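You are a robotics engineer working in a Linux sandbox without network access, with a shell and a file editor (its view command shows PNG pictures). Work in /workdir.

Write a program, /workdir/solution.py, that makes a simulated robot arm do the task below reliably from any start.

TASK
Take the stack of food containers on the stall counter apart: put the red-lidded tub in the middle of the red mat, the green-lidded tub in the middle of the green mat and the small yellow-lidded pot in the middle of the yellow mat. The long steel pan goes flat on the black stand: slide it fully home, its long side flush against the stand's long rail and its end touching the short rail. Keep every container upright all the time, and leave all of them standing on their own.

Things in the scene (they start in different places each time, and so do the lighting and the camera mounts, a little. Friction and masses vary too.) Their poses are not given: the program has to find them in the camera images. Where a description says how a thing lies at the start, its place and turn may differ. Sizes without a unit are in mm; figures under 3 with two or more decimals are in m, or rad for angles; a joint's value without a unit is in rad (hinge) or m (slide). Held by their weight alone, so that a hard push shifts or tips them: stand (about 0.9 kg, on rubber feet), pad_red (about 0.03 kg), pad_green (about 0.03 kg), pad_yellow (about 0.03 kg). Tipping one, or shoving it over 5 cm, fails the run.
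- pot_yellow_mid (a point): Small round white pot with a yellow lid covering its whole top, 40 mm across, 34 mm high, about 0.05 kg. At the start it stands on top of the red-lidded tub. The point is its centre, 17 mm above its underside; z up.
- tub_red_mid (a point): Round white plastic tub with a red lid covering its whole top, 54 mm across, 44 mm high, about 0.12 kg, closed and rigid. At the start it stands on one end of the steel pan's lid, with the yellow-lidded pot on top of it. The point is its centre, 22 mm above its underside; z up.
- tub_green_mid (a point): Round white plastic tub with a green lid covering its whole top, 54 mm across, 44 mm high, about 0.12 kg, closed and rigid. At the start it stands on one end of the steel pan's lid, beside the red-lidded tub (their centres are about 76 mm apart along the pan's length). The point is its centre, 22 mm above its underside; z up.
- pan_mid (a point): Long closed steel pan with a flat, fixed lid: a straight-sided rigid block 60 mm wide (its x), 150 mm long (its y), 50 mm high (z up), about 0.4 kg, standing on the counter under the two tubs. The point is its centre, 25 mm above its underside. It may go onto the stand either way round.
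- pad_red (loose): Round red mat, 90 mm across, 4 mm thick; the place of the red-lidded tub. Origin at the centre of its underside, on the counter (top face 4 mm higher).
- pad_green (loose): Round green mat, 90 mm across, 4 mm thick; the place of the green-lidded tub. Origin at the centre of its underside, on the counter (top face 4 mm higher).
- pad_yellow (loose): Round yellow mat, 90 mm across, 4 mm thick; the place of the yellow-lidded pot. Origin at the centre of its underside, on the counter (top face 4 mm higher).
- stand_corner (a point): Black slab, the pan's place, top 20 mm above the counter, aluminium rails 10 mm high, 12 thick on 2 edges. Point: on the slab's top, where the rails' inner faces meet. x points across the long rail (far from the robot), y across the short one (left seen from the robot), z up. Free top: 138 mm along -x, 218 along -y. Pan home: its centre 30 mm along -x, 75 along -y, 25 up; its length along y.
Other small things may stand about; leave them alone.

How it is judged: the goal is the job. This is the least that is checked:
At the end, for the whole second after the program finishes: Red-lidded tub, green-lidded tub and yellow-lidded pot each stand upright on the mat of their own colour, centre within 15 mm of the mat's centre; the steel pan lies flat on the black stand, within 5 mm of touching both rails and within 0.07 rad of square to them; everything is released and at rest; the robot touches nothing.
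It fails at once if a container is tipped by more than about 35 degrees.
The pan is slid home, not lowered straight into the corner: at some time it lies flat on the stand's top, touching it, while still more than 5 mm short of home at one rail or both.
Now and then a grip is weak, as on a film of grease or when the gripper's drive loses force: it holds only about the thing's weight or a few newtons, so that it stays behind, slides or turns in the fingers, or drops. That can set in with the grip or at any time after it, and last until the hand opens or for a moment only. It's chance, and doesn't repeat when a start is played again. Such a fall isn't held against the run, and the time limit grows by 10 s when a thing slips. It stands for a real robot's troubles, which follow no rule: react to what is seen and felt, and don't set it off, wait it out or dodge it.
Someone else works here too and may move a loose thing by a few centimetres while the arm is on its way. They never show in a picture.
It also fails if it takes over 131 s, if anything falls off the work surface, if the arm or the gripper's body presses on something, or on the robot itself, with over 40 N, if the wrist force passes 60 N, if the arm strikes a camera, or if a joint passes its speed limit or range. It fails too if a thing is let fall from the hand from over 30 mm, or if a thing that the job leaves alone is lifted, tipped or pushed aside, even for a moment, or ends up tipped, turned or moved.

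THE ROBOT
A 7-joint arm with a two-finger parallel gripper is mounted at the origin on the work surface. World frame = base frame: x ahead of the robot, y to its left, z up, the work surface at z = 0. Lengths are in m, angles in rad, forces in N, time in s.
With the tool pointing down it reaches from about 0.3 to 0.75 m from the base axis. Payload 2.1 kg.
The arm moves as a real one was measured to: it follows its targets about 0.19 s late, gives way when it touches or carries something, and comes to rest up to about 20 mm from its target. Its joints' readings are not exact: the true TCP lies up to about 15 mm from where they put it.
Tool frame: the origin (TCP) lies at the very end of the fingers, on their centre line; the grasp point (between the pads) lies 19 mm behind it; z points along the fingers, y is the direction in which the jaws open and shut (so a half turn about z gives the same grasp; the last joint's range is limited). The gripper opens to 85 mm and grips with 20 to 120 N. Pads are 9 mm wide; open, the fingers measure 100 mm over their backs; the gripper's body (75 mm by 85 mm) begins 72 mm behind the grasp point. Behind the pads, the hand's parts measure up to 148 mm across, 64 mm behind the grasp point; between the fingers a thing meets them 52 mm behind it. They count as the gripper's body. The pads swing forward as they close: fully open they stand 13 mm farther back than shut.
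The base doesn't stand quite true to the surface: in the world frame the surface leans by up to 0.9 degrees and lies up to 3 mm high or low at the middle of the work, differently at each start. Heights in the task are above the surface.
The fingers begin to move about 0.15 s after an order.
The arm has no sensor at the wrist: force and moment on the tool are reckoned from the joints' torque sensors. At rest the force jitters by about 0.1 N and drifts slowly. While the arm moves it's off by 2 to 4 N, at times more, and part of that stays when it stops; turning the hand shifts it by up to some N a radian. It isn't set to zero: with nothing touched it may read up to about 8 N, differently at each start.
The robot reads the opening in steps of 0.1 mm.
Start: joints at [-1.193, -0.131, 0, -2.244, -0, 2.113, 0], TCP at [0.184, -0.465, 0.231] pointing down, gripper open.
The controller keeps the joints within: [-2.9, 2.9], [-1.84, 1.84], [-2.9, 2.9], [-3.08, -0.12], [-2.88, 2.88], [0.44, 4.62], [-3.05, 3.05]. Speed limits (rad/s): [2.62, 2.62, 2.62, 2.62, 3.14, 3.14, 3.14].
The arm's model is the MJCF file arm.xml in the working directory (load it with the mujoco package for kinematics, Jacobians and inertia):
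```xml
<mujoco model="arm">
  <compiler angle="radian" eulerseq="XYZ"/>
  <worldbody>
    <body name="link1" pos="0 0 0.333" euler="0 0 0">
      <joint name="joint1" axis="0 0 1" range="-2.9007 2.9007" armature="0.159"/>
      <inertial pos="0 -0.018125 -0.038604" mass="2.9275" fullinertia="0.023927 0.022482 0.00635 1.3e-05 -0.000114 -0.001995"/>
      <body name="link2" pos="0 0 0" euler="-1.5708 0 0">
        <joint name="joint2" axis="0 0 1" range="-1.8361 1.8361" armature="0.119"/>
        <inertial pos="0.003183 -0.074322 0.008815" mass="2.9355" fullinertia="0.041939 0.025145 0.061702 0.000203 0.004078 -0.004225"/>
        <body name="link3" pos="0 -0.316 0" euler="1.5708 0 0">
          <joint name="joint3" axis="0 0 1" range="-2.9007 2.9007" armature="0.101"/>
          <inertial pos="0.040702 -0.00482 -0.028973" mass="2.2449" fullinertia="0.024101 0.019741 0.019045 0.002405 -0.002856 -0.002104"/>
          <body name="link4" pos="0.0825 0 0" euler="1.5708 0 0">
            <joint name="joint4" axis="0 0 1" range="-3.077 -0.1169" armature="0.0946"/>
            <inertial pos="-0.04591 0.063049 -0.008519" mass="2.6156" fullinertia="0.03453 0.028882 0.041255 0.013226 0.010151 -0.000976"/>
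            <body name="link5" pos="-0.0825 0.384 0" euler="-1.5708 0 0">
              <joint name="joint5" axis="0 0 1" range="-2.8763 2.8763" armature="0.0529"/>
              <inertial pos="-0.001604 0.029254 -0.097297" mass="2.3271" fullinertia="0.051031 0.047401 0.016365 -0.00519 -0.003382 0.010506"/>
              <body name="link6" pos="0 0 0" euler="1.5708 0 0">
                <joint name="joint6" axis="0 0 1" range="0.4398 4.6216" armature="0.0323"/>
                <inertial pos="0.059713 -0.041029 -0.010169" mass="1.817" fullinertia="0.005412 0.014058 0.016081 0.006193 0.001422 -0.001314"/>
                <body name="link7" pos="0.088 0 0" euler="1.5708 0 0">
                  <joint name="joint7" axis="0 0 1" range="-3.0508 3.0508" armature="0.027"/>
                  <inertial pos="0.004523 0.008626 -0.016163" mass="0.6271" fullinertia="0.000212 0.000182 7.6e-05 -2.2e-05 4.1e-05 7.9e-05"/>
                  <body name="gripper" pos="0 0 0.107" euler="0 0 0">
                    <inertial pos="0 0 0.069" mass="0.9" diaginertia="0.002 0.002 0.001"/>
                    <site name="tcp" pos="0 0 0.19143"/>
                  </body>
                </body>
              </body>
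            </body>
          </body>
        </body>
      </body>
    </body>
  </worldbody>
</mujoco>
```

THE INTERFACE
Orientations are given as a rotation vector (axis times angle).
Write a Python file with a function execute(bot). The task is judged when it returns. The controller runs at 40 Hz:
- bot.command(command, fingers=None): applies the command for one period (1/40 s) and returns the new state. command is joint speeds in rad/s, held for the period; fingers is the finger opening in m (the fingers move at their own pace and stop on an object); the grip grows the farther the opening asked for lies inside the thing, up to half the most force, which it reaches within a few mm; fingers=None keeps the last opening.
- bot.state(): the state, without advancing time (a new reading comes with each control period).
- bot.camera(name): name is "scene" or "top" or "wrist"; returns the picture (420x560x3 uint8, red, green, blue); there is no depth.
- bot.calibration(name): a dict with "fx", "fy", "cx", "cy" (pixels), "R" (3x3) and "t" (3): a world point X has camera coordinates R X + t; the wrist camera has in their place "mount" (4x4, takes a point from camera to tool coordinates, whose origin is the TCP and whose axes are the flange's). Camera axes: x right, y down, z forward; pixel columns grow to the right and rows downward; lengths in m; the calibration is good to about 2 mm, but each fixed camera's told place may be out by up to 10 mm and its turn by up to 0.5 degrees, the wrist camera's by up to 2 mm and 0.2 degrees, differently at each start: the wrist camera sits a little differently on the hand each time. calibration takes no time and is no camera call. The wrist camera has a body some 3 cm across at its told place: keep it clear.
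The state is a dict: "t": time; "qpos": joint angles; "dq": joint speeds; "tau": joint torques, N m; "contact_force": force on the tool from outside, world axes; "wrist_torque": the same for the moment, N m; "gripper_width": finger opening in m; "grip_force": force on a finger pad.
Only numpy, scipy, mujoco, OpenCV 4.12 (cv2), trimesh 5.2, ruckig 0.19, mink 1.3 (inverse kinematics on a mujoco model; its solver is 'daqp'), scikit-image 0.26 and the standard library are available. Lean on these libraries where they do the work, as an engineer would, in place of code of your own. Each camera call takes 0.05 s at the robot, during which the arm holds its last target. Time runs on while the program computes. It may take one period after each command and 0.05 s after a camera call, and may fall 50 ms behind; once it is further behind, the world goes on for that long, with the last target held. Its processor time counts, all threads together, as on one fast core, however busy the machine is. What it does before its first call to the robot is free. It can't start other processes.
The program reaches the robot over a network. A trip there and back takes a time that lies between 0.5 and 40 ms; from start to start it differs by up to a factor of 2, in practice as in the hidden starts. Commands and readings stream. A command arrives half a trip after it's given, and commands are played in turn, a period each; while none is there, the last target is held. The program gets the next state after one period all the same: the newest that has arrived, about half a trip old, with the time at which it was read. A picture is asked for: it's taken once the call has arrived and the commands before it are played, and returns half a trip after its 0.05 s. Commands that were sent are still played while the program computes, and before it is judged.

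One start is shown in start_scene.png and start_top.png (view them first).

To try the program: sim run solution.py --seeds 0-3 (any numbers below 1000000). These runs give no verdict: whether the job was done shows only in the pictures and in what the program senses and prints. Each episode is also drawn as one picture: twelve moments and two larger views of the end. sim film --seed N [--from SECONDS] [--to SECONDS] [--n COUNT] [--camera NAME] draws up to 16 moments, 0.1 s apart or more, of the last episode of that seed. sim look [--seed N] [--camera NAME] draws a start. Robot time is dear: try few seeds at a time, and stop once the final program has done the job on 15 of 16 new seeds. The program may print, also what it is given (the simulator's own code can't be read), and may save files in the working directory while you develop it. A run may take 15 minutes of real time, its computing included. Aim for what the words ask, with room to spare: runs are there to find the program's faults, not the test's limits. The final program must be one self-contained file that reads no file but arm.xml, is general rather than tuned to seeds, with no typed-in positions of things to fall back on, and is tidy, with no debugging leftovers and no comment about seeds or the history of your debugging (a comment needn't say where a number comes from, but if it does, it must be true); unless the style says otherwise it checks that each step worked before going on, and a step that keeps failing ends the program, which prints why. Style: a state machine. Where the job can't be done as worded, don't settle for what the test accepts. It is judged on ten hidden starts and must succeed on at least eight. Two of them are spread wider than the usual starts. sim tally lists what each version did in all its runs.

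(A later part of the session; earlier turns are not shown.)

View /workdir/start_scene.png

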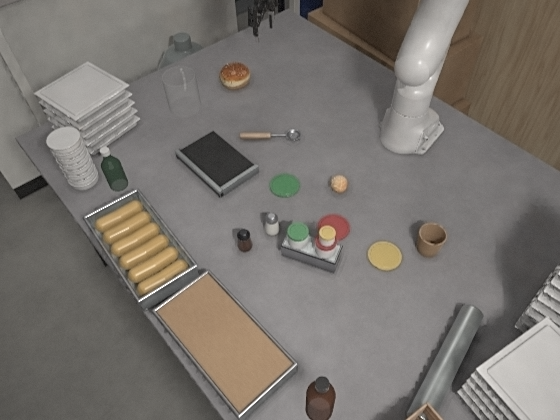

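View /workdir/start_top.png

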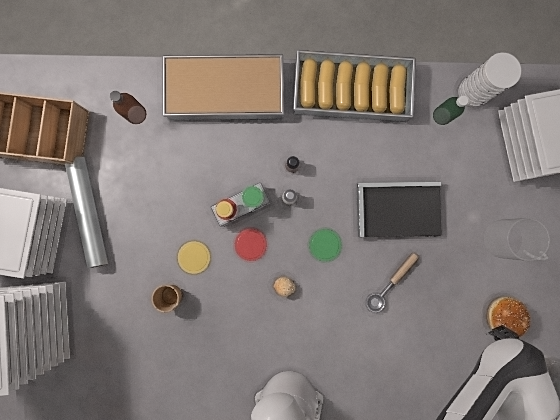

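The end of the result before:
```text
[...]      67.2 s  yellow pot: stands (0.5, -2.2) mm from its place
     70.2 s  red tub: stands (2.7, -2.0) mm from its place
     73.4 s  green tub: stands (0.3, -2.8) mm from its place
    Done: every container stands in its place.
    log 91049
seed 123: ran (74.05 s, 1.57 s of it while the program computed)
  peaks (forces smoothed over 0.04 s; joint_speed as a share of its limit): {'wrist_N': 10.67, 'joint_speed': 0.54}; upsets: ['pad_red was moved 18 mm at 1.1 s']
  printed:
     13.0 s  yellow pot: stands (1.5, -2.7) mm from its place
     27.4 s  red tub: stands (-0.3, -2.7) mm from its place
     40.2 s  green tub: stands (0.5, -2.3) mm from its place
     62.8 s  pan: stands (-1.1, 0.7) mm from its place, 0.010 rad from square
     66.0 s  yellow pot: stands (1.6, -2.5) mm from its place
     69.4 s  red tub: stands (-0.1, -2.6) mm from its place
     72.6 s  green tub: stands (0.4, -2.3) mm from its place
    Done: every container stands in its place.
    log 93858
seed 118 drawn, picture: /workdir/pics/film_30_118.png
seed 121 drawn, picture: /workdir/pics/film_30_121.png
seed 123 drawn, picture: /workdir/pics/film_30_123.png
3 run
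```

```bash
cd /workdir && wc -l solution.py && cat solution.py | head -520
```

```bash
cd /workdir && sed -n 521,1300p solution.py
```

```text
1060 solution.py
"""Takes the stack of food containers apart and slides the steel pan home on its stand.

The top camera gives a rough map. Every grasp and every placing is then aimed with the
wrist camera, so that the errors of the joint readings cancel, and contacts are felt.
A pose is (x, y, z, yaw) in the frame of the arm's own kinematics.
"""
from collections import deque, namedtuple
from copy import copy
from dataclasses import dataclass, replace
from enum import Enum, auto
from itertools import product

import cv2
import mink
import mujoco
import numpy as np
import ruckig
from numpy.lib.stride_tricks import sliding_window_view
from scipy.ndimage import map_coordinates
from scipy.optimize import least_squares
from scipy.spatial import cKDTree
from scipy.spatial.transform import Rotation
from skimage.measure import find_contours

cv2.setNumThreads(1)

DT = 1 / 40
TIME_LIMIT = 131.0
CORRECTION_TIME = 16.0  # what it takes to pick up and place a container again
MAX_FAILURES = 6        # per container
FULLY_OPEN = 0.085
HOVER = 0.035           # height of the TCP over a thing that is looked at
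WEAK_GRIP = 53.0        # N on a pad; a sound grip gives 60 or more
MAX_WRIST_TURN = 2.8    # use of the last joint's range
REACH = (0.30, 0.78)    # distances from the base at which things are looked for

MAT_RADIUS, MAT_HEIGHT = 0.045, 0.004
LID_THICKNESS, LID_OVERHANG, FOOT_TAPER = 0.007, 0.0005, 0.0005  # as the tubs appear in the pictures
PAN_LENGTH, PAN_WIDTH, PAN_HEIGHT = 0.150, 0.060, 0.050
SLAB_HEIGHT, RAIL_HEIGHT, RAIL_WIDTH = 0.020, 0.010, 0.012
FREE_TOP = (0.138, 0.218)
PAN_HOME = np.array([-PAN_WIDTH / 2, -PAN_LENGTH / 2])  # in the stand's frame
PAN_LANDING = PAN_HOME - [0.050, 0.025]                 # where the slide begins
OVERTRAVEL = 0.005      # how far beyond its seen place a rail is felt for
CLUTTER_HEIGHT = 0.085  # allowance for the small things that stand about
HUES = {"red": (0, 9), "green": (66, 18), "yellow": (26, 7)}  # OpenCV hue: middle, half width


class StepFailed(Exception):
    """A step did not have the effect it should have had."""


def wrap(angle, period=2 * np.pi):
    return (angle + period / 2) % period - period / 2


def turn(yaw):
    return np.array([[np.cos(yaw), -np.sin(yaw)], [np.sin(yaw), np.cos(yaw)]])


def down(yaw):
    """Orientation of the tool pointing down with its x axis at the given yaw."""
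    return Rotation.from_euler("z", yaw).as_matrix() @ np.diag([1.0, -1.0, -1.0])


def distance(a, b):
    """Horizontal distance."""
    return np.linalg.norm(a[:2] - b[:2])


def in_reach(spots):
    """Which points lie in front of the robot, where the hand can get at them."""
    radii = np.linalg.norm(spots, axis=-1)
    return (radii > REACH[0]) & (radii < REACH[1]) & (spots[..., 0] > np.abs(spots[..., 1]) / 2)


# ---------------------------------------------------------------------------- vision

class View:
    """A picture together with the pose of the camera that took it."""

    def __init__(self, image, calibration, tool=None):
        self.image = image
        self.focal = np.array([calibration["fx"], calibration["fy"]])
        self.centre = np.array([calibration["cx"], calibration["cy"]])
        if tool is None:
            self.axes = np.array(calibration["R"]).T
            self.origin = -self.axes @ np.array(calibration["t"])
        else:
            pose = tool @ np.array(calibration["mount"])
            self.axes, self.origin = pose[:3, :3], pose[:3, 3]
        grey = cv2.cvtColor(image, cv2.COLOR_RGB2GRAY).astype(np.float32)
        self.shade = np.log(cv2.GaussianBlur(grey, (0, 0), 0.8) + 10)
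        self.outlines = {}

    def project(self, points):
        local = (points - self.origin) @ self.axes
        return local[..., :2] / local[..., 2:] * self.focal + self.centre

    def on_plane(self, pixels, z):
        """Where the pixels' rays meet the level plane at height z."""
        rays = (pixels - self.centre) / self.focal @ self.axes[:, :2].T + self.axes[:, 2]
        return self.origin[:2] + rays[..., :2] * (z - self.origin[2]) / rays[..., 2:]

    def pixel_size(self, z):
        return (self.origin[2] - z) / self.focal[0]

    def shade_at(self, points):
        """Log brightness at world points; NaN outside the picture."""
        pixels = self.project(points)
        return map_coordinates(self.shade, [pixels[..., 1], pixels[..., 0]], order=1, cval=np.nan)

    def plan(self, centre, cell, half):
        """Log brightness of the level plane through a point, 2 * half + 1 cells along x and y."""
        size = 2 * half + 1
        corners = np.float32([[0, 0], [2 * size, 0], [0, 2 * size], [2 * size, 2 * size]])
        ground = np.c_[((corners[:, ::-1] - 0.5) / 2 - half) * cell, np.zeros(4)] + centre[:3]
        warp = cv2.getPerspectiveTransform(corners, self.project(ground).astype(np.float32))
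        fine = cv2.warpPerspective(self.shade, warp, (2 * size, 2 * size), borderValue=np.nan,
                                   flags=cv2.INTER_LINEAR | cv2.WARP_INVERSE_MAP)
        return cv2.resize(cv2.GaussianBlur(fine, (5, 5), 0.9), (size, size))

    def paleness(self):
        """The same view with grey and white bright and colours dark, shadow or not."""
        saturation = cv2.cvtColor(cv2.GaussianBlur(self.image, (0, 0), 0.8), cv2.COLOR_RGB2HSV)[..., 1]
        pale = copy(self)
        pale.shade = np.where(np.isnan(self.shade), np.nan, saturation / -128).astype(np.float32)
        return pale

    def hide(self, points, margin=4):
        """Blanks out what lies behind the convex body that the world points span."""
        hull = cv2.convexHull(np.round(self.project(points)).astype(np.int32))
        cv2.fillConvexPoly(self.shade, hull, np.nan)
        cv2.polylines(self.shade, [hull], True, np.nan, 2 * margin + 1)

    def outline(self, colour):
        """Pixels on the border of a colour's patches, and for each a pixel just inside."""
        if colour not in self.outlines:
            self.outlines[colour] = trace_colour(self.image, colour)
        border, inside = self.outlines[colour]
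        columns, rows = np.round(border).astype(int).T
        visible = np.isfinite(self.shade[rows, columns])
        return border[visible], inside[visible]


def trace_colour(image, colour):
    hsv = cv2.cvtColor(cv2.GaussianBlur(image, (0, 0), 0.7), cv2.COLOR_RGB2HSV)
    hue, half = HUES[colour]
    off = np.abs((hsv[..., 0].astype(np.int16) - hue + 90) % 180 - 90)
    mask = (off <= half) & (hsv[..., 1] > 50) & (hsv[..., 2] > 40)
    _, labels, stats, _ = cv2.connectedComponentsWithStats(mask.astype(np.uint8))
    border, inside = [np.zeros((0, 2))], [np.zeros((0, 2))]
    for label in np.flatnonzero(stats[1:, cv2.CC_STAT_AREA] > 40) + 1:
        x, y, w, h, _ = stats[label]
        left, top = max(x - 4, 0), max(y - 4, 0)
        box = np.s_[top:y + h + 4, left:x + w + 4]
        patch, rgb = labels[box] == label, image[box].astype(np.float32)
        tint = np.median(rgb[patch], axis=0)
        tint -= tint.mean()
        # The border lies where the tint has fallen to half its strength nearby.
        strength = cv2.GaussianBlur(rgb @ tint / (tint @ tint), (0, 0), 0.7)
        strength *= cv2.dilate(patch.astype(np.uint8), np.ones((5, 5), np.uint8))
        nearby = np.clip(cv2.dilate(strength, np.ones((7, 7), np.uint8)), 0.5, 1.2)
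        for line in find_contours(strength / nearby, 0.5):
            if len(line) > 20:
                line = line[:, ::-1] + [left, top]
                along = line[8:] - line[:-8]
                along /= np.linalg.norm(along, axis=1, keepdims=True) + 1e-9
                border.append(line[4:-4])
                inside.append(line[4:-4] + along @ [[0, 1], [-1, 0]])
    return np.vstack(border), np.vstack(inside)


# The pose of a thing's top face, and the share of its outline that was seen there.
Sighting = namedtuple("Sighting", "pose share")
UNSEEN = Sighting(None, 0.0)


def best(sightings):
    return max(sightings, key=lambda sighting: sighting.share, default=UNSEEN)


def find_disc(view, colour, radius, thickness, near, reach, fit_height=False):
    """Finds a level coloured disc within reach of a pose; its size gives its height."""
    border, inside = view.outline(colour)
    points = view.on_plane(border, near[2] - thickness / 2)
    inward = view.on_plane(inside, near[2] - thickness / 2) - points
    inward /= np.linalg.norm(inward, axis=1, keepdims=True) + 1e-12
    votes = points + radius * inward
    valid = np.linalg.norm(votes - near[:2], axis=1) < reach
    if valid.sum() < 15:
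        return UNSEEN
    centres = votes[valid][::3]
    counts = cKDTree(votes[valid]).query_ball_point(centres, radius / 5, return_length=True)
    chosen = np.linalg.norm(votes - centres[counts.argmax()], axis=1) < radius / 5

    def misfit(x, pixels):
        z = x[2] if fit_height else near[2]
        spans = [np.linalg.norm(view.on_plane(pixels, z - depth) - x[:2], axis=1)
                 for depth in (0, thickness)]
        return (np.minimum(*spans) - radius) / view.pixel_size(z)

    x = np.r_[votes[chosen].mean(axis=0), near[2]][:3 if fit_height else 2]
    for tolerance in (2.0, 1.2):
        if chosen.sum() < 15:
            return UNSEEN
        x = least_squares(misfit, x, args=(border[chosen],), loss="cauchy", f_scale=0.5,
                          x_scale=1e-3, xtol=1e-5, max_nfev=15).x
        radial = x[:2] - points
        facing = np.sum(radial * inward, axis=1) > 0.8 * np.linalg.norm(radial, axis=1)
        chosen = facing & (np.abs(misfit(x, border)) < tolerance)
    bearings = np.arctan2(radial[chosen, 1], radial[chosen, 0])
    sectors, _ = np.histogram(bearings, 24, (-np.pi, np.pi))
    return Sighting(np.r_[np.r_[x, near[2]][:3], 0.0], np.mean(sectors > 0))


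def measure_disc(view, colour, radius, thickness, near, reach):
    """As find_disc; takes the height from the picture if enough of the rim shows."""
    free = find_disc(view, colour, radius, thickness, near, reach, fit_height=True)
    if free.share >= 0.5 and abs(free.pose[2] - near[2]) < 0.025:
        return free
    return find_disc(view, colour, radius, thickness, near, reach)


# A straight level edge, brighter on its left, and the number of points it is probed at.
Edge = namedtuple("Edge", "start end height count")


class Shape:
    """Groups of edges, as points and normals; a shape is seen only as far as every group is."""

    def __init__(self, groups):
        points, normals, numbers = [], [], []
        for number, edges in enumerate(groups):
            for start, end, height, count in edges:
                along = np.subtract(end, start)
                points += [np.r_[start + (k + 0.5) / count * along, height] for k in range(count)]
                normals += [turn(np.pi / 2) @ along / np.linalg.norm(along)] * count
                numbers += [number] * count
        self.points, self.normals = np.array(points), np.array(normals)
        self.groups = [np.equal(numbers, number) for number in range(len(groups))]

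    def placed(self, pose):
        rotation = turn(pose[3])
        points = np.c_[self.points[:, :2] @ rotation.T, self.points[:, 2]] + pose[:3]
        return points, self.normals @ rotation.T


def pan_shape():
    """The pan from above, x along its length: a raised lid, a rim and a dark bevel around both.
    The end at +x is left out but for a short piece, since the wrist camera sees it at a slant."""
    far = PAN_LENGTH / 2 - 0.003
    ends, sides = [Edge((far, -0.01), (far, 0.01), 0.0015, 4)], []
    for inset, height, count in ((0.0038, 0.0015, 14), (0.0006, -0.0005, 9)):
        x, y = PAN_LENGTH / 2 - inset, PAN_WIDTH / 2 - inset
        ends.append(Edge((-x, y), (-x, -y), height, count))
        sides += [Edge((-x, -y), (x, -y), height, 2 * count), Edge((x, y), (-x, y), height, 2 * count)]
    return Shape([ends, sides])


def stand_shape():
    """The tops of the bright rails and the dark slab's near edge, about the stand's corner."""
    x, y, w = -FREE_TOP[0], -FREE_TOP[1], RAIL_WIDTH
    corners = [(0, 0), (0, y), (w, y), (w, w), (x, w), (x, 0)]
    edges = [Edge(corners[i - 1], corners[i], RAIL_HEIGHT, count)
             for i, count in enumerate((28, 44, 12, 44, 28, 12))]
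    return Shape([edges[0::2], edges[1::2] + [Edge((x, y), (x, 0), 0.0, 24)]])


def wall_shape(radius, height):
    """The top and the foot of a tub's white wall, on the side that x points to."""
    bearings = np.radians(np.linspace(-55, 55, 17))
    arc = np.c_[np.cos(bearings), np.sin(bearings)]
    top, foot = (radius + LID_OVERHANG) * arc, (radius - FOOT_TAPER) * arc
    return Shape([[Edge(b, a, -LID_THICKNESS, 1) for a, b in zip(top, top[1:])],
                  [Edge(a, b, -height, 1) for a, b in zip(foot, foot[1:])]])


PAN_SHAPE, STAND_SHAPE = pan_shape(), stand_shape()


def search_shape(view, shape, near, reach, yaw_reach, leads=5):
    """The score and pose at which the shape's edges show best. A coarse grid about the guess
    gives a few leads, which are followed on finer grids."""
    finest = 1.1 * view.pixel_size(near[2])
    cell = max(finest, reach / 40)
    extent = np.linalg.norm(shape.points[:, :2], axis=1).max()
    shift, margin = int(reach / cell), int((extent + 0.02) / cell)
    slopes = np.array(np.gradient(view.plan(near, cell, shift + margin)))
    slopes[np.isnan(slopes)] = 0
    slopes /= np.hypot(*slopes) + 0.02
    windows = sliding_window_view(slopes, (2 * shift + 1,) * 2, axis=(1, 2))
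    weights = sum(group / group.sum() for group in shape.groups)[:, None]
    yaws = near[3] + np.linspace(-yaw_reach, yaw_reach, 2 * int(np.ceil(yaw_reach * extent / cell / 1.5)) + 1)
    scores = []
    for yaw in yaws:
        points, normals = shape.placed(np.r_[near[:3], yaw])
        flat = view.on_plane(view.project(points), near[2]) - near[:2]
        i, j = np.clip(np.round(flat / cell).astype(int) + margin, 0, 2 * margin).T
        across = np.einsum("pa,apxy->pxy", np.float32(normals * weights), windows[:, i, j])
        # On a coarse grid neighbouring edges merge, and their direction says little.
        scores.append(np.sum(np.abs(across) if cell > finest else np.maximum(across, 0), axis=0))
    scores, results = np.array(scores), []
    for _ in range(leads):
        k, i, j = np.unravel_index(scores.argmax(), scores.shape)
        pose = np.r_[near[:2] + (np.array([i, j]) - shift) * cell, near[2], yaws[k]]
        if cell == finest:
            return scores[k, i, j], pose
        results.append(search_shape(view, shape, pose, 3 * cell, min(yaw_reach, 2 * cell / extent), 1))
        scores[:, max(i - 3, 0):i + 4, max(j - 3, 0):j + 4] = -np.inf
    return max(results, key=lambda result: result[0])


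def fit_shape(view, shape, pose, fit_height):
    """Draws a nearly right pose onto the edges in the picture."""
    free = np.diag([1.0, 1.0, 1.0, 10.0])[[0, 1, 2, 3] if fit_height else [0, 1, 3]]
    size = view.pixel_size(pose[2])
    steps = np.linspace(-2.6, 2.6, 27)  # pixels across an edge
    for _ in range(2):
        points, normals = shape.placed(pose)
        across = size * np.c_[normals, np.zeros(len(normals))][:, None]
        along = np.cross(across, [0, 0, 1])
        probes = points[:, None] + steps[:, None] * across
        profile = np.mean([view.shade_at(probes + k * along) for k in (-3, -1, 1, 3)], axis=0)
        slope = np.nan_to_num(np.gradient(profile, steps, axis=1))
        peak = slope.argmax(axis=1)
        visible = np.isfinite(profile).all(axis=1)
        seen = visible & (slope.max(axis=1) > 0.012) & (peak > 0) & (peak < len(steps) - 1)
        if seen.sum() < 12:
            return UNSEEN
        pixels = view.project(probes[np.arange(len(peak)), peak])[seen]

        def misfit(x):
            points, normals = shape.placed(pose + x @ free)
            gaps = view.on_plane(pixels, points[seen, 2:]) - points[seen, :2]
            return np.r_[np.sum(gaps * normals[seen], axis=1) / size, x / 0.003]

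        result = least_squares(misfit, np.zeros(len(free)), loss="soft_l1", f_scale=0.7,
                               x_scale=1e-3, ftol=1e-4, max_nfev=15)
        pose = pose + result.x @ free
    seen[seen] = np.abs(result.fun[:len(pixels)]) < 1.5
    shares = [np.sum(seen & group) / max(np.sum(visible & group), 8) for group in shape.groups]
    return Sighting(pose, min(shares))


def find_shape(view, shape, near, reach, yaw_reach, height_reach=0.0):
    """Finds a shape within reach of a pose; its size gives its height."""
    _, pose = search_shape(view, shape, near, reach, yaw_reach)
    if height_reach:
        pixel = view.project(pose[:3])
        heights = pose[2] + np.arange(-height_reach, height_reach + 0.001, 0.003)
        trials = [search_shape(view, shape, np.r_[view.on_plane(pixel, z), z, pose[3]], 0.006, 0.012)
                  for z in heights]
        _, pose = max(trials, key=lambda trial: trial[0])
    return fit_shape(view, shape, pose, height_reach > 0)


def find_stand(view):
    """Tries the stand's outline on the darkest wide patches within reach in the top view."""
    size = int(0.8 * FREE_TOP[0] / view.pixel_size(SLAB_HEIGHT))
    brightness = cv2.blur(view.image.max(axis=2), (size, size))[::4, ::4].ravel()
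    pixels = np.mgrid[:view.image.shape[0]:4, :view.image.shape[1]:4].reshape(2, -1)[::-1].T
    spots = view.on_plane(pixels, SLAB_HEIGHT)
    left = in_reach(spots)
    sightings = []
    for _ in range(4):
        spot = spots[left][brightness[left].argmin()]
        left &= np.linalg.norm(spots - spot, axis=1) > 0.12
        corner = np.r_[spot + np.divide(FREE_TOP, 2), SLAB_HEIGHT, 0.0]
        sightings.append(find_shape(view, STAND_SHAPE, corner, 0.11, 0.7))
    return best(sightings)


def find_clutter(view):
    """Points of the counter where something may stand: the strong edges in the top view."""
    rows, columns = np.nonzero(np.hypot(*np.gradient(view.shade)) > 0.10)
    return view.on_plane(np.c_[columns, rows], CLUTTER_HEIGHT / 2)


# ---------------------------------------------------------------------------- motion

def hand_parts(opening):
    """Corners, in the tool frame, of bodies that enclose the hand as the wrist camera sees it."""
    def box(x, ys, zs):
        return list(product((-x, x), ys, zs))

    gap, tip = opening / 2, -0.013 * (opening / FULLY_OPEN) ** 2.5
    finger = box(0.005, (gap + 0.003, gap + 0.010), (tip, tip - 0.05))
    inner_link = box(0.007, (gap, gap + 0.014), (tip - 0.052,)) + box(0.007, (0.012, 0.03), (-0.10,))
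    outer_link = box(0.007, (gap + 0.008, gap + 0.03), (tip - 0.05,)) + box(0.007, (0.03, 0.075), (-0.10,))
    sides = [np.multiply(part, [1, side, 1]) for part in (finger, inner_link, outer_link) for side in (1, -1)]
    return sides + [np.array(box(0.001, (-0.04, 0.04), (-0.082, -0.11)))]


class Arm:
    """Makes the soft, sticky arm follow a reference pose with the tool pointing down."""

    # Approximate impedance and joint friction of the arm, from a fit to logged motion.
    JOINT_STIFFNESS = np.diag([40.0, 30, 50, 25, 35, 25, 10])
    JOINT_DAMPING = np.diag([6.0, 7.5, 6.7, 6.3, 4.2, 2.9, 1.5])
    FLANGE_STIFFNESS = np.diag([350.0, 350, 350, 15, 15, 15])
    FLANGE_DAMPING = np.diag([35.0, 35, 35, 2.2, 2.2, 2.2])
    FRICTION = np.array([0.77, 0.95, 0.77, 0.8, 0.8, 0.63, 0.37])
    LAG = 4  # periods by which the arm trails the reference
    MAX_JOINT_SPEED = 2.0

    def __init__(self, bot, model):
        self.bot, self.model = bot, model
        self.data = mujoco.MjData(model)
        self.ik = mink.Configuration(model)
        self.tcp_task = mink.FrameTask("tcp", "site", 1.0, 0.5)
        self.elbow_task = mink.PostureTask(model, [0, 0, 0.1, 0, 0, 0, 0])
        self.elbow_task.set_target(np.zeros(7))
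        self.limits = [mink.ConfigurationLimit(model)]
        self.state = bot.state()
        self.target = np.array(self.state["qpos"])
        self.ik.update(self.target.copy())
        self.history = deque(maxlen=self.LAG + 1)
        self.forces = deque([self.state["contact_force"]], maxlen=4)
        self.integral, self.offset = np.zeros(7), np.zeros(7)
        self.opening = FULLY_OPEN
        self.hold(self.pose())

    def frame(self):
        self.data.qpos[:] = self.state["qpos"]
        mujoco.mj_kinematics(self.model, self.data)
        frame = np.eye(4)
        frame[:3, :3], frame[:3, 3] = self.data.site_xmat[0].reshape(3, 3), self.data.site_xpos[0]
        return frame

    def pose(self):
        frame, q = self.frame(), self.state["qpos"]
        rough = q[0] + q[2] - q[6]  # keeps the yaw unwrapped, as the last joint is
        return np.r_[frame[:3, 3], rough + wrap(np.arctan2(frame[1, 0], frame[0, 0]) - rough)]

    def force(self):
        return np.mean(self.forces, axis=0)

    def solve(self, pose):
        self.ref = np.array(pose)
        self.tcp_task.set_target(mink.SE3.from_rotation_and_translation(
            mink.SO3.from_matrix(down(pose[3])), self.ref[:3]))
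        for _ in range(2):
            change = mink.solve_ik(self.ik, [self.tcp_task, self.elbow_task], 1.0, "daqp", 1e-6,
                                   limits=self.limits)
            self.ik.integrate_inplace(change, 1.0)
        return self.ik.q

    def hold(self, pose):
        """Puts the reference at rest at a pose close to the arm's."""
        self.history.extend([self.solve(pose)] * self.history.maxlen)

    def step(self, pose=None):
        """One period: offsets the joint targets by what inertia, damping and friction need."""
        self.history.append(self.solve(self.ref if pose is None else pose))
        before, q, after = list(self.history)[-3:]
        speed = (after - before) / (2 * DT)
        acceleration = np.clip((after - 2 * q + before) / DT ** 2, -4, 4)
        self.data.qpos[:] = q
        mujoco.mj_forward(self.model, self.data)
        jacobian, inertial = np.zeros((6, 7)), np.zeros(7)
        mujoco.mj_jacBody(self.model, self.data, jacobian[:3], jacobian[3:], self.model.body("gripper").id)
        mujoco.mj_mulM(self.model, self.data, inertial, acceleration)
        stiffness = self.JOINT_STIFFNESS + jacobian.T @ self.FLANGE_STIFFNESS @ jacobian
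        damping = self.JOINT_DAMPING + jacobian.T @ self.FLANGE_DAMPING @ jacobian
        error = self.history[0] - self.state["qpos"]
        self.integral = np.clip(self.integral + 2 * DT * stiffness @ np.clip(error, -0.005, 0.005), -6, 6)
        rubbing = np.clip(0.9 * np.tanh(speed / 0.02) + 0.8 * np.tanh(error / 0.002), -1.2, 1.2)
        torque = inertial + damping @ speed + self.FRICTION * rubbing + self.integral
        self.offset += 0.7 * (np.linalg.solve(stiffness, torque) + 0.3 * error - self.offset)
        command = np.clip((q + self.offset - self.target) / DT, -self.MAX_JOINT_SPEED, self.MAX_JOINT_SPEED)
        self.target += command * DT
        self.state = self.bot.command(command, self.opening)
        self.forces.append(self.state["contact_force"])

    def wait(self, seconds):
        for _ in range(round(seconds / DT)):
            self.step()

    def move(self, goal, speed, check=None, tolerance=0.003, max_force=15.0):
        """Moves in a straight line and comes to rest; check is called every period."""
        start, change, free = self.ref, goal - self.ref, self.force()
        span = max(np.linalg.norm(change[:3]) / speed, abs(change[3]) / 1.2, 1e-3)
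        request, profile = ruckig.InputParameter(1), ruckig.Trajectory(1)
        request.target_position = [span]
        request.max_velocity, request.max_acceleration, request.max_jerk = [1.0], [3.0], [15.0]
        ruckig.Ruckig(1).calculate(request, profile)
        for t in np.arange(DT, profile.duration + 1.0, DT):
            self.step(start + change * profile.at_time(min(t, profile.duration))[0][0] / span)
            if np.linalg.norm(self.force() - free) > max_force:
                self.hold(self.pose())
                raise StepFailed("the hand ran into something")
            free += 0.05 * (self.force() - free)  # the reading drifts as the arm moves
            if check:
                check()
            if t > profile.duration + self.LAG * DT and np.abs(self.state["dq"]).max() < 0.03 \
                    and np.linalg.norm(self.pose()[:3] - goal[:3]) < tolerance:
                return

    def move_to_height(self, z, speed=0.2, **options):
        self.move(np.r_[self.ref[:2], z, self.ref[3]], speed, **options)

    def set_fingers(self, opening):
        """Moves the fingers gently: as they close they also swing down."""
        goal = min(opening, FULLY_OPEN)
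        start = self.state["gripper_width"]
        for self.opening in np.linspace(start, goal, int(abs(goal - start) / 0.08 / DT) + 2)[1:]:
            self.step()
        self.wait(0.3)

    def look(self, camera="wrist"):
        image, calibration = self.bot.camera(camera), self.bot.calibration(camera)
        self.state = self.bot.state()
        if camera != "wrist":
            return View(image, calibration)
        frame = self.frame()
        view = View(image, calibration, frame)
        for part in hand_parts(self.state["gripper_width"]):
            view.hide(part @ frame[:3, :3].T + frame[:3, 3])
        return view
```

```text


# ---------------------------------------------------------------------------- the job

@dataclass(eq=False)
class Container:
    name: str
    colour: str           # of its lid and its mat; empty for the pan
    width: float
    height: float
    grip_depth: float     # of the TCP below its top
    pose: np.ndarray = None   # of its top face
    place: np.ndarray = None  # the top of its mat, or the stand's corner
    failures: int = 0

    @property
    def is_pan(self):
        return not self.colour

    @property
    def lid_radius(self):
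        return self.width / 2 + LID_OVERHANG

    def hull(self):
        """World points that span it."""
        if self.is_pan:
            rim = np.array(list(product((-PAN_LENGTH / 2, PAN_LENGTH / 2), (-PAN_WIDTH / 2, PAN_WIDTH / 2))))
        else:
            rim = np.array([turn(bearing)[0] for bearing in np.linspace(0, 2 * np.pi, 24)]) * self.lid_radius
        rim = rim @ turn(self.pose[3]).T + self.pose[:2]
        return np.array([(x, y, z) for x, y in rim for z in (self.bottom, self.pose[2])])

    @property
    def bottom(self):
        return self.pose[2] - self.height


class State(Enum):
    SURVEY = auto()
    NEXT = auto()
    APPROACH = auto()
    GRASP = auto()
    LIFT = auto()
    CARRY = auto()
    SET_DOWN = auto()
    SLIDE = auto()
    RELEASE = auto()
    VERIFY = auto()
    LET_GO = auto()
    SEARCH = auto()
    DONE = auto()
    GAVE_UP = auto()


class Job:
    """The state machine. Each state is the method of its name and returns the next state."""

    def __init__(self, arm):
        self.arm = arm
        self.home = arm.ref.copy()
        self.pot = Container("yellow pot", "yellow", 0.040, 0.034, 0.024)
        self.red = Container("red tub", "red", 0.054, 0.044, 0.032)
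        self.green = Container("green tub", "green", 0.054, 0.044, 0.032)
        self.pan = Container("pan", "", PAN_WIDTH, PAN_HEIGHT, 0.028)
        self.tubs = [self.pot, self.red, self.green]
        # Every container is moved, then the tubs are looked at once more.
        self.agenda = deque([(item, State.APPROACH) for item in self.tubs + [self.pan]]
                            + [(item, State.VERIFY) for item in self.tubs])
        self.item = self.pot
        self.level = None      # height of the counter where it was last measured
        self.clutter = None
        self.in_hand = None    # the item's pose relative to the hand's
        self.last_failure = ""

    def run(self):
        state = State.SURVEY
        while state not in (State.DONE, State.GAVE_UP):
            try:
                state = getattr(self, state.name.lower())()
            except StepFailed as reason:
                self.count_failure(f"{state.name} failed: {reason}")
                state = self.after_failure(state)
        if state is State.DONE:
            print("Done: every container stands in its place.")
        else:
            print(f"Gave up on the {self.item.name} at failure {self.item.failures}. {self.last_failure}.")

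    def after_failure(self, state):
        if state not in (State.SURVEY, State.LET_GO):
            return State.LET_GO
        return state if self.item.failures < MAX_FAILURES else State.GAVE_UP

    def count_failure(self, reason):
        self.item.failures += 1
        self.last_failure = reason
        self.report(reason)

    def time_to_correct(self):
        return self.arm.state["t"] < TIME_LIMIT - CORRECTION_TIME

    def report(self, text):
        print(f"{self.arm.state['t']:5.1f} s  {self.item.name}: {text}")

    # ---- states

    def survey(self):
        """Maps the containers, their places and the clutter from above."""
        view = self.arm.look("top")
        middle = np.array([np.mean(REACH), 0.0])
        for item in self.tubs:
            mat = find_disc(view, item.colour, MAT_RADIUS, MAT_HEIGHT, np.r_[middle, MAT_HEIGHT], 0.45)
            item.place = self.require(mat, 0.5, f"the {item.colour} mat")
        tub_top = PAN_HEIGHT + self.red.height
        lid = find_disc(view, "green", self.green.lid_radius, LID_THICKNESS, np.r_[middle, tub_top], 0.45)
        self.green.pose = self.require(lid, 0.35, "the green lid")
        near = np.r_[self.green.pose[:2], tub_top + self.pot.height]
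        lid = find_disc(view, "yellow", self.pot.lid_radius, LID_THICKNESS, near, 0.10)
        self.pot.pose = self.require(lid, 0.35, "the yellow lid")
        self.red.pose = self.pot.pose - [0, 0, self.pot.height, 0]
        self.pan.pose = self.pan_under_tubs()
        self.pan.place = self.require(find_stand(view), 0.45, "the stand")
        points = find_clutter(view)
        local = (points - self.pan.pose[:2]) @ turn(self.pan.pose[3])
        keep = np.any(np.abs(local) > [PAN_LENGTH / 2 + 0.012, PAN_WIDTH / 2 + 0.012], axis=1)
        for item in self.tubs:
            keep &= np.linalg.norm(points - item.place[:2], axis=1) > MAT_RADIUS + 0.015
        self.clutter = points[keep]
        return State.NEXT

    def next(self):
        while self.agenda and self.agenda[0][1] is State.VERIFY and not self.time_to_correct():
            self.agenda.popleft()
        if not self.agenda:
            return State.DONE
        self.item, state = self.agenda.popleft()
        return state

    def approach(self):
        """Hovers over the item until a look from straight above confirms where it is."""
        item, arm = self.item, self.arm
        arm.opening = min(item.width + (0.016 if item.is_pan else 0.028), FULLY_OPEN)
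        self.travel(np.r_[item.pose[:2], item.pose[2] + HOVER, self.grasp_yaw()])
        for _ in range(5):
            mapped = item.pose
            item.pose = self.require(self.find_item(arm.look(), item.pose, 0.06), 0.4, "it")
            if self.level is None:
                self.shift_map(item.pose[2] - mapped[2])
            yaw = self.grasp_yaw() if item.is_pan or distance(item.pose, arm.ref) > 0.025 else arm.ref[3]
            hover = np.r_[item.pose[:2], item.pose[2] + HOVER, yaw]
            if np.all(np.abs(hover - arm.ref) < [0.004, 0.004, 0.006, 0.04]):
                return State.GRASP
            arm.move(hover, 0.15)
        raise StepFailed("its measured pose does not settle")

    def grasp(self):
        item, arm = self.item, self.arm
        yaw = self.grasp_yaw() if item.is_pan else arm.ref[3]
        arm.move(np.r_[item.pose[:2], item.pose[2] - item.grip_depth, yaw], 0.08,
                 tolerance=0.0015, max_force=7.0)
        seen = self.find_item(arm.look(), item.pose, 0.04, fit_height=False)
        if distance(self.require(seen, 0.3, "it between the fingers"), item.pose) > 0.006:
            item.pose = seen.pose
            raise StepFailed("it has been moved")
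        if item.is_pan and self.lies_on_stand():
            return State.SLIDE
        if item is self.green and item.failures == 0:  # it still stands on the pan
            self.pan.pose[2] = item.bottom
        self.close_fingers()
        return State.LIFT

    def lift(self):
        """Lifts the item a little and checks that it has come along in a sound grip."""
        arm = self.arm
        before = self.see_in_hand(arm.look())
        self.move_held(arm.ref + [0, 0, 0.015, 0], 0.1)
        if np.linalg.norm(self.see_in_hand(arm.look()) - before) > 0.004:
            raise StepFailed("it slips in the fingers")
        self.check_grip_force()
        return State.CARRY

    def carry(self):
        """Takes the item over the clutter to above its place."""
        item, arm = self.item, self.arm
        others = [other.pose[2] for other in self.tubs if other is not item]
        height = max([self.level + CLUTTER_HEIGHT] + others) + 0.015 + self.hang()
        if height > arm.ref[2] + 0.003:
            self.move_held(np.r_[arm.ref[:2], height, arm.ref[3]], 0.08)
        self.check_grip_force()  # the last moment at which it can simply be put back
        yaw = self.place_yaw()
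        self.move_held(np.r_[self.over_place(yaw), arm.ref[2], yaw], 0.25)
        return State.SET_DOWN

    def set_down(self):
        """Aims from high up and again from close by, then lowers the item until it stands."""
        item, arm = self.item, self.arm
        spot, yaw = self.aim(0.02, from_high_up=True)
        self.move_held(np.r_[spot, item.place[2] + self.hang() + 0.015, yaw], 0.1, tolerance=0.002)
        self.aim(0.004, from_high_up=False)
        self.touch_down(item.place[2])
        item.pose = self.held().pose
        item.pose[2] = item.place[2] + item.height
        if not item.is_pan:
            return State.RELEASE
        arm.set_fingers(item.width + 0.012)  # lets the pan settle flat before it is slid
        return State.SLIDE

    def slide(self):
        """Slides the pan over the slab to the long rail, then along it to the short one."""
        pan, arm = self.pan, self.arm
        if abs(arm.pose()[2] + pan.grip_depth - pan.pose[2]) > 0.005:
            arm.move_to_height(pan.pose[2] - pan.grip_depth, 0.05, max_force=7.0)
        unloaded = arm.force()
        self.close_fingers()
        view = arm.look()
        self.see_in_hand(view)
        self.see_place(view, self.held(), fit_height=False)
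        across, along = turn(pan.place[3]).T
        yaw = arm.ref[3] + wrap(pan.place[3] + np.pi / 2 - arm.ref[3], np.pi)
        home = pan.place[:2] + turn(pan.place[3]) @ PAN_HOME - turn(yaw) @ self.in_hand[:2]
        arm.hold(np.r_[arm.ref[:2], arm.pose()[2], arm.ref[3]])
        self.push(np.r_[home - 0.008 * across - 0.010 * along, yaw], 0.035, unloaded)
        for direction in (across, along):
            beyond = arm.ref[:2] + ((home - arm.ref[:2]) @ direction + OVERTRAVEL) * direction
            self.push(np.r_[beyond, yaw], 0.010, unloaded, to_rail=True)
        pan.pose = self.held().pose
        return State.RELEASE

    def release(self):
        self.open_and_rise()
        return State.VERIFY

    def verify(self):
        """Looks at the released item and its place; fetches it again if it is off."""
        item, arm = self.item, self.arm
        if item.is_pan:  # from here the pan hides little of the long rail
            spot = item.pose[:2] + turn(item.place[3]) @ [0.025, 0.0]
            self.travel(np.r_[spot, item.pose[2] + HOVER, arm.ref[3]])
        elif distance(item.pose, arm.ref) > 0.02:
            self.travel(np.r_[item.pose[:2], item.pose[2] + HOVER, self.grasp_yaw()])
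        view = arm.look()
        if not item.is_pan:
            self.see_place(view)
        near = np.r_[item.pose[:2], item.place[2] + item.height, item.pose[3]]
        item.pose = self.require(self.find_item(view, near, 0.04, fit_height=False), 0.4, "it")
        if item.is_pan:
            self.see_place(view, item, fit_height=False)
        offset, skew = self.place_offset()
        where = "({:.1f}, {:.1f}) mm from its place".format(*1000 * offset)
        if item.is_pan:
            where += f", {skew:.3f} rad from square"
            placed = np.all((offset > -0.003) & (offset < 0.004)) and abs(skew) < 0.025
        else:
            placed = np.linalg.norm(offset) < 0.007
        if placed:
            self.report(f"stands {where}")
            return State.NEXT
        self.count_failure(f"VERIFY failed: it is {where}")
        if not self.time_to_correct():
            self.last_failure += ", and there is no time left"
            return State.GAVE_UP
        return State.APPROACH if item.failures < MAX_FAILURES else State.GAVE_UP

    def let_go(self):
        """After a failed step: stands the item down if it is still held, and backs off."""
        item, arm = self.item, self.arm
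        then = State.SEARCH
        if arm.opening < item.width:
            arm.wait(0.1)
            if self.holding():
                at_start = distance(item.pose, arm.ref) < 0.02
                floor = item.bottom if at_start else item.place[2]
                if arm.ref[2] - self.hang() > floor + 0.04:
                    arm.move_to_height(floor + self.hang() + 0.03, 0.05, max_force=5.0)
                self.touch_down(floor)
                item.pose[2] = floor + item.height
                then = State.APPROACH
            item.pose = np.r_[arm.ref[:2], item.pose[2], arm.ref[3]]
        self.open_and_rise()
        return then if item.failures < MAX_FAILURES else State.GAVE_UP

    def search(self):
        """Finds the item again, whatever it now stands on."""
        item, arm = self.item, self.arm
        supports = [0.0, SLAB_HEIGHT] if item.is_pan else [0.0, SLAB_HEIGHT, PAN_HEIGHT]
        if item is self.pot:
            supports.append(PAN_HEIGHT + self.red.height)
        tops = (self.level or 0) + item.height + np.array(supports)
        arm.opening = FULLY_OPEN
        self.travel(np.r_[item.pose[:2], tops[0] + 0.15, arm.ref[3]])
        guesses = [np.r_[item.pose[:2], z, item.pose[3]] for z in tops]
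        view = arm.look()
        seen = best(self.find_item(view, guess, 0.15, np.pi / 2) for guess in guesses)
        if seen.share < 0.4:
            self.travel(self.home)
            view = arm.look("top")
            seen = best(self.find_item(view, guess, 0.25, np.pi / 2, fit_height=False) for guess in guesses)
        item.pose = self.require(seen, 0.4, "it standing upright")
        if item.is_pan:  # where it lies tells its height better than its size does
            local = (item.pose[:2] - item.place[:2]) @ turn(item.place[3])
            on_stand = np.all((local < RAIL_WIDTH) & (-local < FREE_TOP))
            item.pose[2] = item.height + (item.place[2] if on_stand else self.level)
        return State.APPROACH

    # ---- seeing

    @staticmethod
    def require(sighting, share, what):
        if sighting.share < share:
            raise StepFailed(f"cannot see {what}")
        return sighting.pose

    def find_item(self, view, near, reach, yaw_reach=0.4, fit_height=True, may_have_sunk=False):
        """Finds the top of the current item within reach of a pose."""
        if self.item.is_pan:
            return self.find_pan(view, near, reach, yaw_reach, 0.003 * fit_height, may_have_sunk)
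        return self.find_tub(view, near, reach, fit_height)

    def find_pan(self, view, near, reach, yaw_reach, height_reach, may_have_sunk):
        """The pan's double rim makes its apparent size and place ambiguous, so a pose far from
        the expected one is believed only if it fits clearly better."""
        hand_yaw = self.arm.ref[3]
        near = np.r_[near[:3], hand_yaw + wrap(near[3] - hand_yaw, np.pi)]
        seen = find_shape(view, PAN_SHAPE, near, 0.005, 0.03, height_reach)
        if seen.share >= (0.85 if may_have_sunk else 0.6):
            return seen
        if may_have_sunk:
            near, height_reach = near - [0, 0, 0.009, 0], 0.015
        wide = find_shape(view, PAN_SHAPE, near, reach, yaw_reach, height_reach)
        return wide if wide.share > seen.share + 0.1 else seen

    def find_tub(self, view, near, reach, fit_height):
        """Finds a tub by its lid or, over its own mat, where the lid has no outline, by its wall."""
        item = self.item
        find = measure_disc if fit_height else find_disc
        seen = find(view, item.colour, item.lid_radius, LID_THICKNESS, near, reach)
        top = item.place[2] + item.height
        on_mat = distance(near, item.place) < MAT_RADIUS + reach and abs(near[2] - top) < 0.012
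        if seen.share >= 0.6 or not on_mat:
            return seen
        towards = view.origin - near[:3]
        facing = np.r_[near[:2], top, np.arctan2(towards[1], towards[0])]
        shape = wall_shape(item.width / 2, item.height)
        wall = find_shape(view.paleness(), shape, facing, min(reach, 0.05), 0.0)
        return Sighting(np.r_[wall.pose[:3], 0.0], 0.6) if wall.share >= 0.55 else seen

    def see_place(self, view, cover=None, fit_height=True):
        """Measures the item's mat or stand, part of which the given container may cover."""
        item = self.item
        if cover:
            view.hide(cover.hull())
        if item.is_pan:
            # After the look from high up the stand usually needs only a small correction.
            seen = UNSEEN if fit_height else find_shape(view, STAND_SHAPE, item.place, 0.006, 0.03)
            if seen.share < 0.5:
                seen = best([seen, find_shape(view, STAND_SHAPE, item.place, 0.06, 0.3, 0.015 * fit_height)])
            item.place = self.require(seen, 0.35, "the stand")
            self.level = item.place[2] - SLAB_HEIGHT
        else:
            find = measure_disc if fit_height else find_disc
            seen = find(view, item.colour, MAT_RADIUS, MAT_HEIGHT, item.place, 0.07)
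            item.place = self.require(seen, 0.25, "its mat")
            self.level = item.place[2] - MAT_HEIGHT

    def see_in_hand(self, view):
        """Measures how the item sits in the fingers."""
        hand = self.arm.pose()
        sighting = self.find_item(view, self.held().pose, 0.015, 0.1, may_have_sunk=True)
        seen = self.require(sighting, 0.35, "it in the fingers")
        self.in_hand = np.r_[(seen - hand)[:2] @ turn(hand[3]), seen[2] - hand[2], 0.0]
        return self.in_hand

    def shift_map(self, rise):
        """Brings the surveyed heights to what the first close look has shown."""
        self.level = rise
        for item in self.tubs + [self.pan]:
            item.place[2] += rise
            if item is not self.item:
                item.pose[2] += rise

    # ---- geometry

    def pan_under_tubs(self):
        along = self.red.pose[:2] - self.green.pose[:2]
        return np.r_[self.green.pose[:2] + along / 2, PAN_HEIGHT, np.arctan2(along[1], along[0])]

    def held(self):
        """The item as it now hangs in the hand."""
        hand = self.arm.pose()
        return replace(self.item, pose=hand + np.r_[turn(hand[3]) @ self.in_hand[:2], self.in_hand[2:]])

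    def hang(self):
        """How far the held item's underside is below the TCP."""
        return self.item.height - self.in_hand[2]

    def place_offset(self):
        """The item's offset from its final place, in that place's frame, and its skew."""
        item = self.item
        offset = (item.pose[:2] - item.place[:2]) @ turn(item.place[3])
        if item.is_pan:
            return offset - PAN_HOME, wrap(item.pose[3] - item.place[3] - np.pi / 2, np.pi)
        return offset, 0.0

    def lies_on_stand(self):
        offset, skew = self.place_offset()
        return np.all((offset < 0.004) & (offset > -0.07)) and abs(skew) < 0.3 \
            and abs(self.pan.bottom - self.pan.place[2]) < 0.007

    def over_place(self, yaw):
        """Where the TCP must be for the held item to be over the spot it is set down on."""
        item = self.item
        spot = item.place[:2] + (turn(item.place[3]) @ PAN_LANDING if item.is_pan else 0)
        return spot - turn(yaw) @ self.in_hand[:2]

    @staticmethod
    def reachable(yaws, spot):
        return yaws[np.abs(yaws - np.arctan2(spot[1], spot[0])) < MAX_WRIST_TURN]

    def grasp_yaw(self):
        item = self.item
        if not item.is_pan:
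            return self.roomiest_yaw(item.pose, on_pan=item.bottom - self.pan.bottom > 0.035)
        yaws = self.reachable(item.pose[3] + np.pi * np.arange(-3, 4), item.pose)
        aim = self.arm.ref[3] if distance(self.arm.ref, item.pose) < 0.04 else self.place_yaw()
        return yaws[np.abs(yaws - aim).argmin()]

    def place_yaw(self):
        """For the pan, the turn that has the camera over the end that meets the short rail."""
        item = self.item
        return item.place[3] - np.pi / 2 if item.is_pan else self.roomiest_yaw(item.place)

    def roomiest_yaw(self, spot, on_pan=False):
        """The turn of the hand that keeps its wide sides clear of the things around a spot."""
        yaws = self.reachable(self.arm.ref[3] + np.radians(np.arange(-180, 181, 10)), spot)
        jaws = np.c_[-np.sin(yaws), np.cos(yaws)]
        sides = spot[:2] + jaws[:, None] * np.array([-0.07, -0.055, -0.04, 0.04, 0.055, 0.07])[:, None]

        def crowding(points, room):
            return np.maximum(room - cKDTree(points).query(sides)[0].min(axis=1), 0)

        others = [other.pose[:2] for other in self.tubs if distance(other.pose, spot) > 0.03
                  and other is not self.item]
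        cost = 0.004 * np.abs(yaws - self.arm.ref[3]) + 3 * crowding(others, 0.07)
        if not on_pan:
            pan_rim = PAN_SHAPE.placed(self.pan.pose)[0][:, :2]
            cost += crowding(self.clutter, 0.04) + 2 * crowding(pan_rim, 0.035)
        return yaws[cost.argmin()]

    # ---- moving and feeling

    def travel(self, goal):
        """Takes the empty hand to a pose, passing over everything on the way."""
        arm = self.arm
        safe = max([(self.level or 0) + CLUTTER_HEIGHT] + [item.pose[2] for item in self.tubs]) + HOVER
        if distance(goal, arm.ref) > 0.03 or abs(goal[3] - arm.ref[3]) > 0.3:
            if arm.ref[2] < safe - 0.005:
                arm.move_to_height(safe, tolerance=0.01)
            arm.move(np.r_[goal[:2], max(goal[2], safe), goal[3]], 0.35, tolerance=0.006)
            if goal[2] > safe - 0.025:
                return
        arm.move(goal, 0.2, tolerance=0.006)

    def aim(self, tolerance, from_high_up):
        """Moves level until a look shows the held item over its place; returns the TCP's spot and yaw."""
        arm = self.arm
        for _ in range(4):
            view = arm.look()
            if from_high_up:
                self.see_in_hand(view)
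            self.see_place(view, self.held(), fit_height=from_high_up)
            yaw = arm.ref[3]
            if self.item.is_pan or (from_high_up and distance(self.over_place(yaw), arm.ref) > 0.025):
                yaw = self.place_yaw()
            spot = self.over_place(yaw)
            if distance(spot, arm.ref) < tolerance:
                return spot, yaw
            self.move_held(np.r_[spot, arm.ref[2], yaw], 0.15, tolerance=0.002)
        raise StepFailed("the measured pose of its place does not settle")

    def move_held(self, goal, speed, tolerance=0.005):
        """Moves with the item in hand; more gently if the grip has gone weak."""
        if self.arm.state["grip_force"] < WEAK_GRIP:
            speed /= 2
        self.arm.move(goal, speed, check=self.check_holding, tolerance=tolerance)

    def holding(self):
        return abs(self.arm.state["gripper_width"] - self.item.width) < 0.005

    def check_holding(self):
        if not self.holding():
            raise StepFailed("it is not in the fingers")

    def check_grip_force(self):
        """If several new grips have not helped, the look at the lifted item decides alone."""
        if self.arm.state["grip_force"] < WEAK_GRIP and self.item.failures < MAX_FAILURES - 2:
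            raise StepFailed("the grip is weak")

    def close_fingers(self):
        self.in_hand = np.array([0.0, 0.0, self.item.grip_depth, 0.0])
        self.arm.set_fingers(self.item.width - 0.012)
        self.check_holding()
        self.check_grip_force()

    def open_and_rise(self):
        arm = self.arm
        arm.set_fingers(max(self.item.width + 0.018, arm.opening))
        arm.move_to_height(max(arm.ref[2], self.item.pose[2] + HOVER), 0.12, tolerance=0.005)
        arm.opening = FULLY_OPEN

    def touch_down(self, floor):
        """Lowers the item until it meets resistance, or until it must be standing on the floor."""
        arm = self.arm
        free = arm.force()[2]
        while arm.force()[2] - free < 3.0 and arm.ref[2] - self.hang() > floor - 0.015:
            arm.step(arm.ref - [0, 0, 0.02 * DT, 0])
        arm.hold(np.r_[arm.ref[:2], arm.pose()[2], arm.ref[3]])

    def push(self, goal, speed, unloaded, to_rail=False):
        """Slides the pan towards (x, y, yaw), pressing it lightly on the slab. The stand gives
        way to a few newtons, so near a rail a small rise in the drag ends the push."""
        arm = self.arm
        start = arm.ref[[0, 1, 3]]
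        heading = (goal - start)[:2] / (distance(goal, start) + 1e-9)
        steps = int(max(distance(goal, start) / speed, abs(goal[2] - start[2]) / 0.2) / DT) + 1
        drags = []
        for x, y, yaw in np.linspace(start, goal, steps + 1)[1:]:
            load, hand = arm.force() - unloaded, arm.pose()
            drags.append(-load[:2] @ heading)
            near_rail = (goal[:2] - hand[:2]) @ heading < OVERTRAVEL + 0.002
            if to_rail and drags[-1] - np.median(drags) > (1.8 if near_rail else 5.0):
                arm.hold(arm.ref - np.r_[(arm.ref - hand)[:2] @ heading * heading, 0, 0])
                break
            rise = np.clip(0.002 * (load[2] - 1.0), -0.005, 0.005) * DT
            arm.step(np.array([x, y, arm.ref[2] + rise, yaw]))
            self.check_holding()
        arm.wait(0.2)


def execute(bot):
    model = mujoco.MjModel.from_xml_path("arm.xml")
    Job(Arm(bot, model)).run()
```

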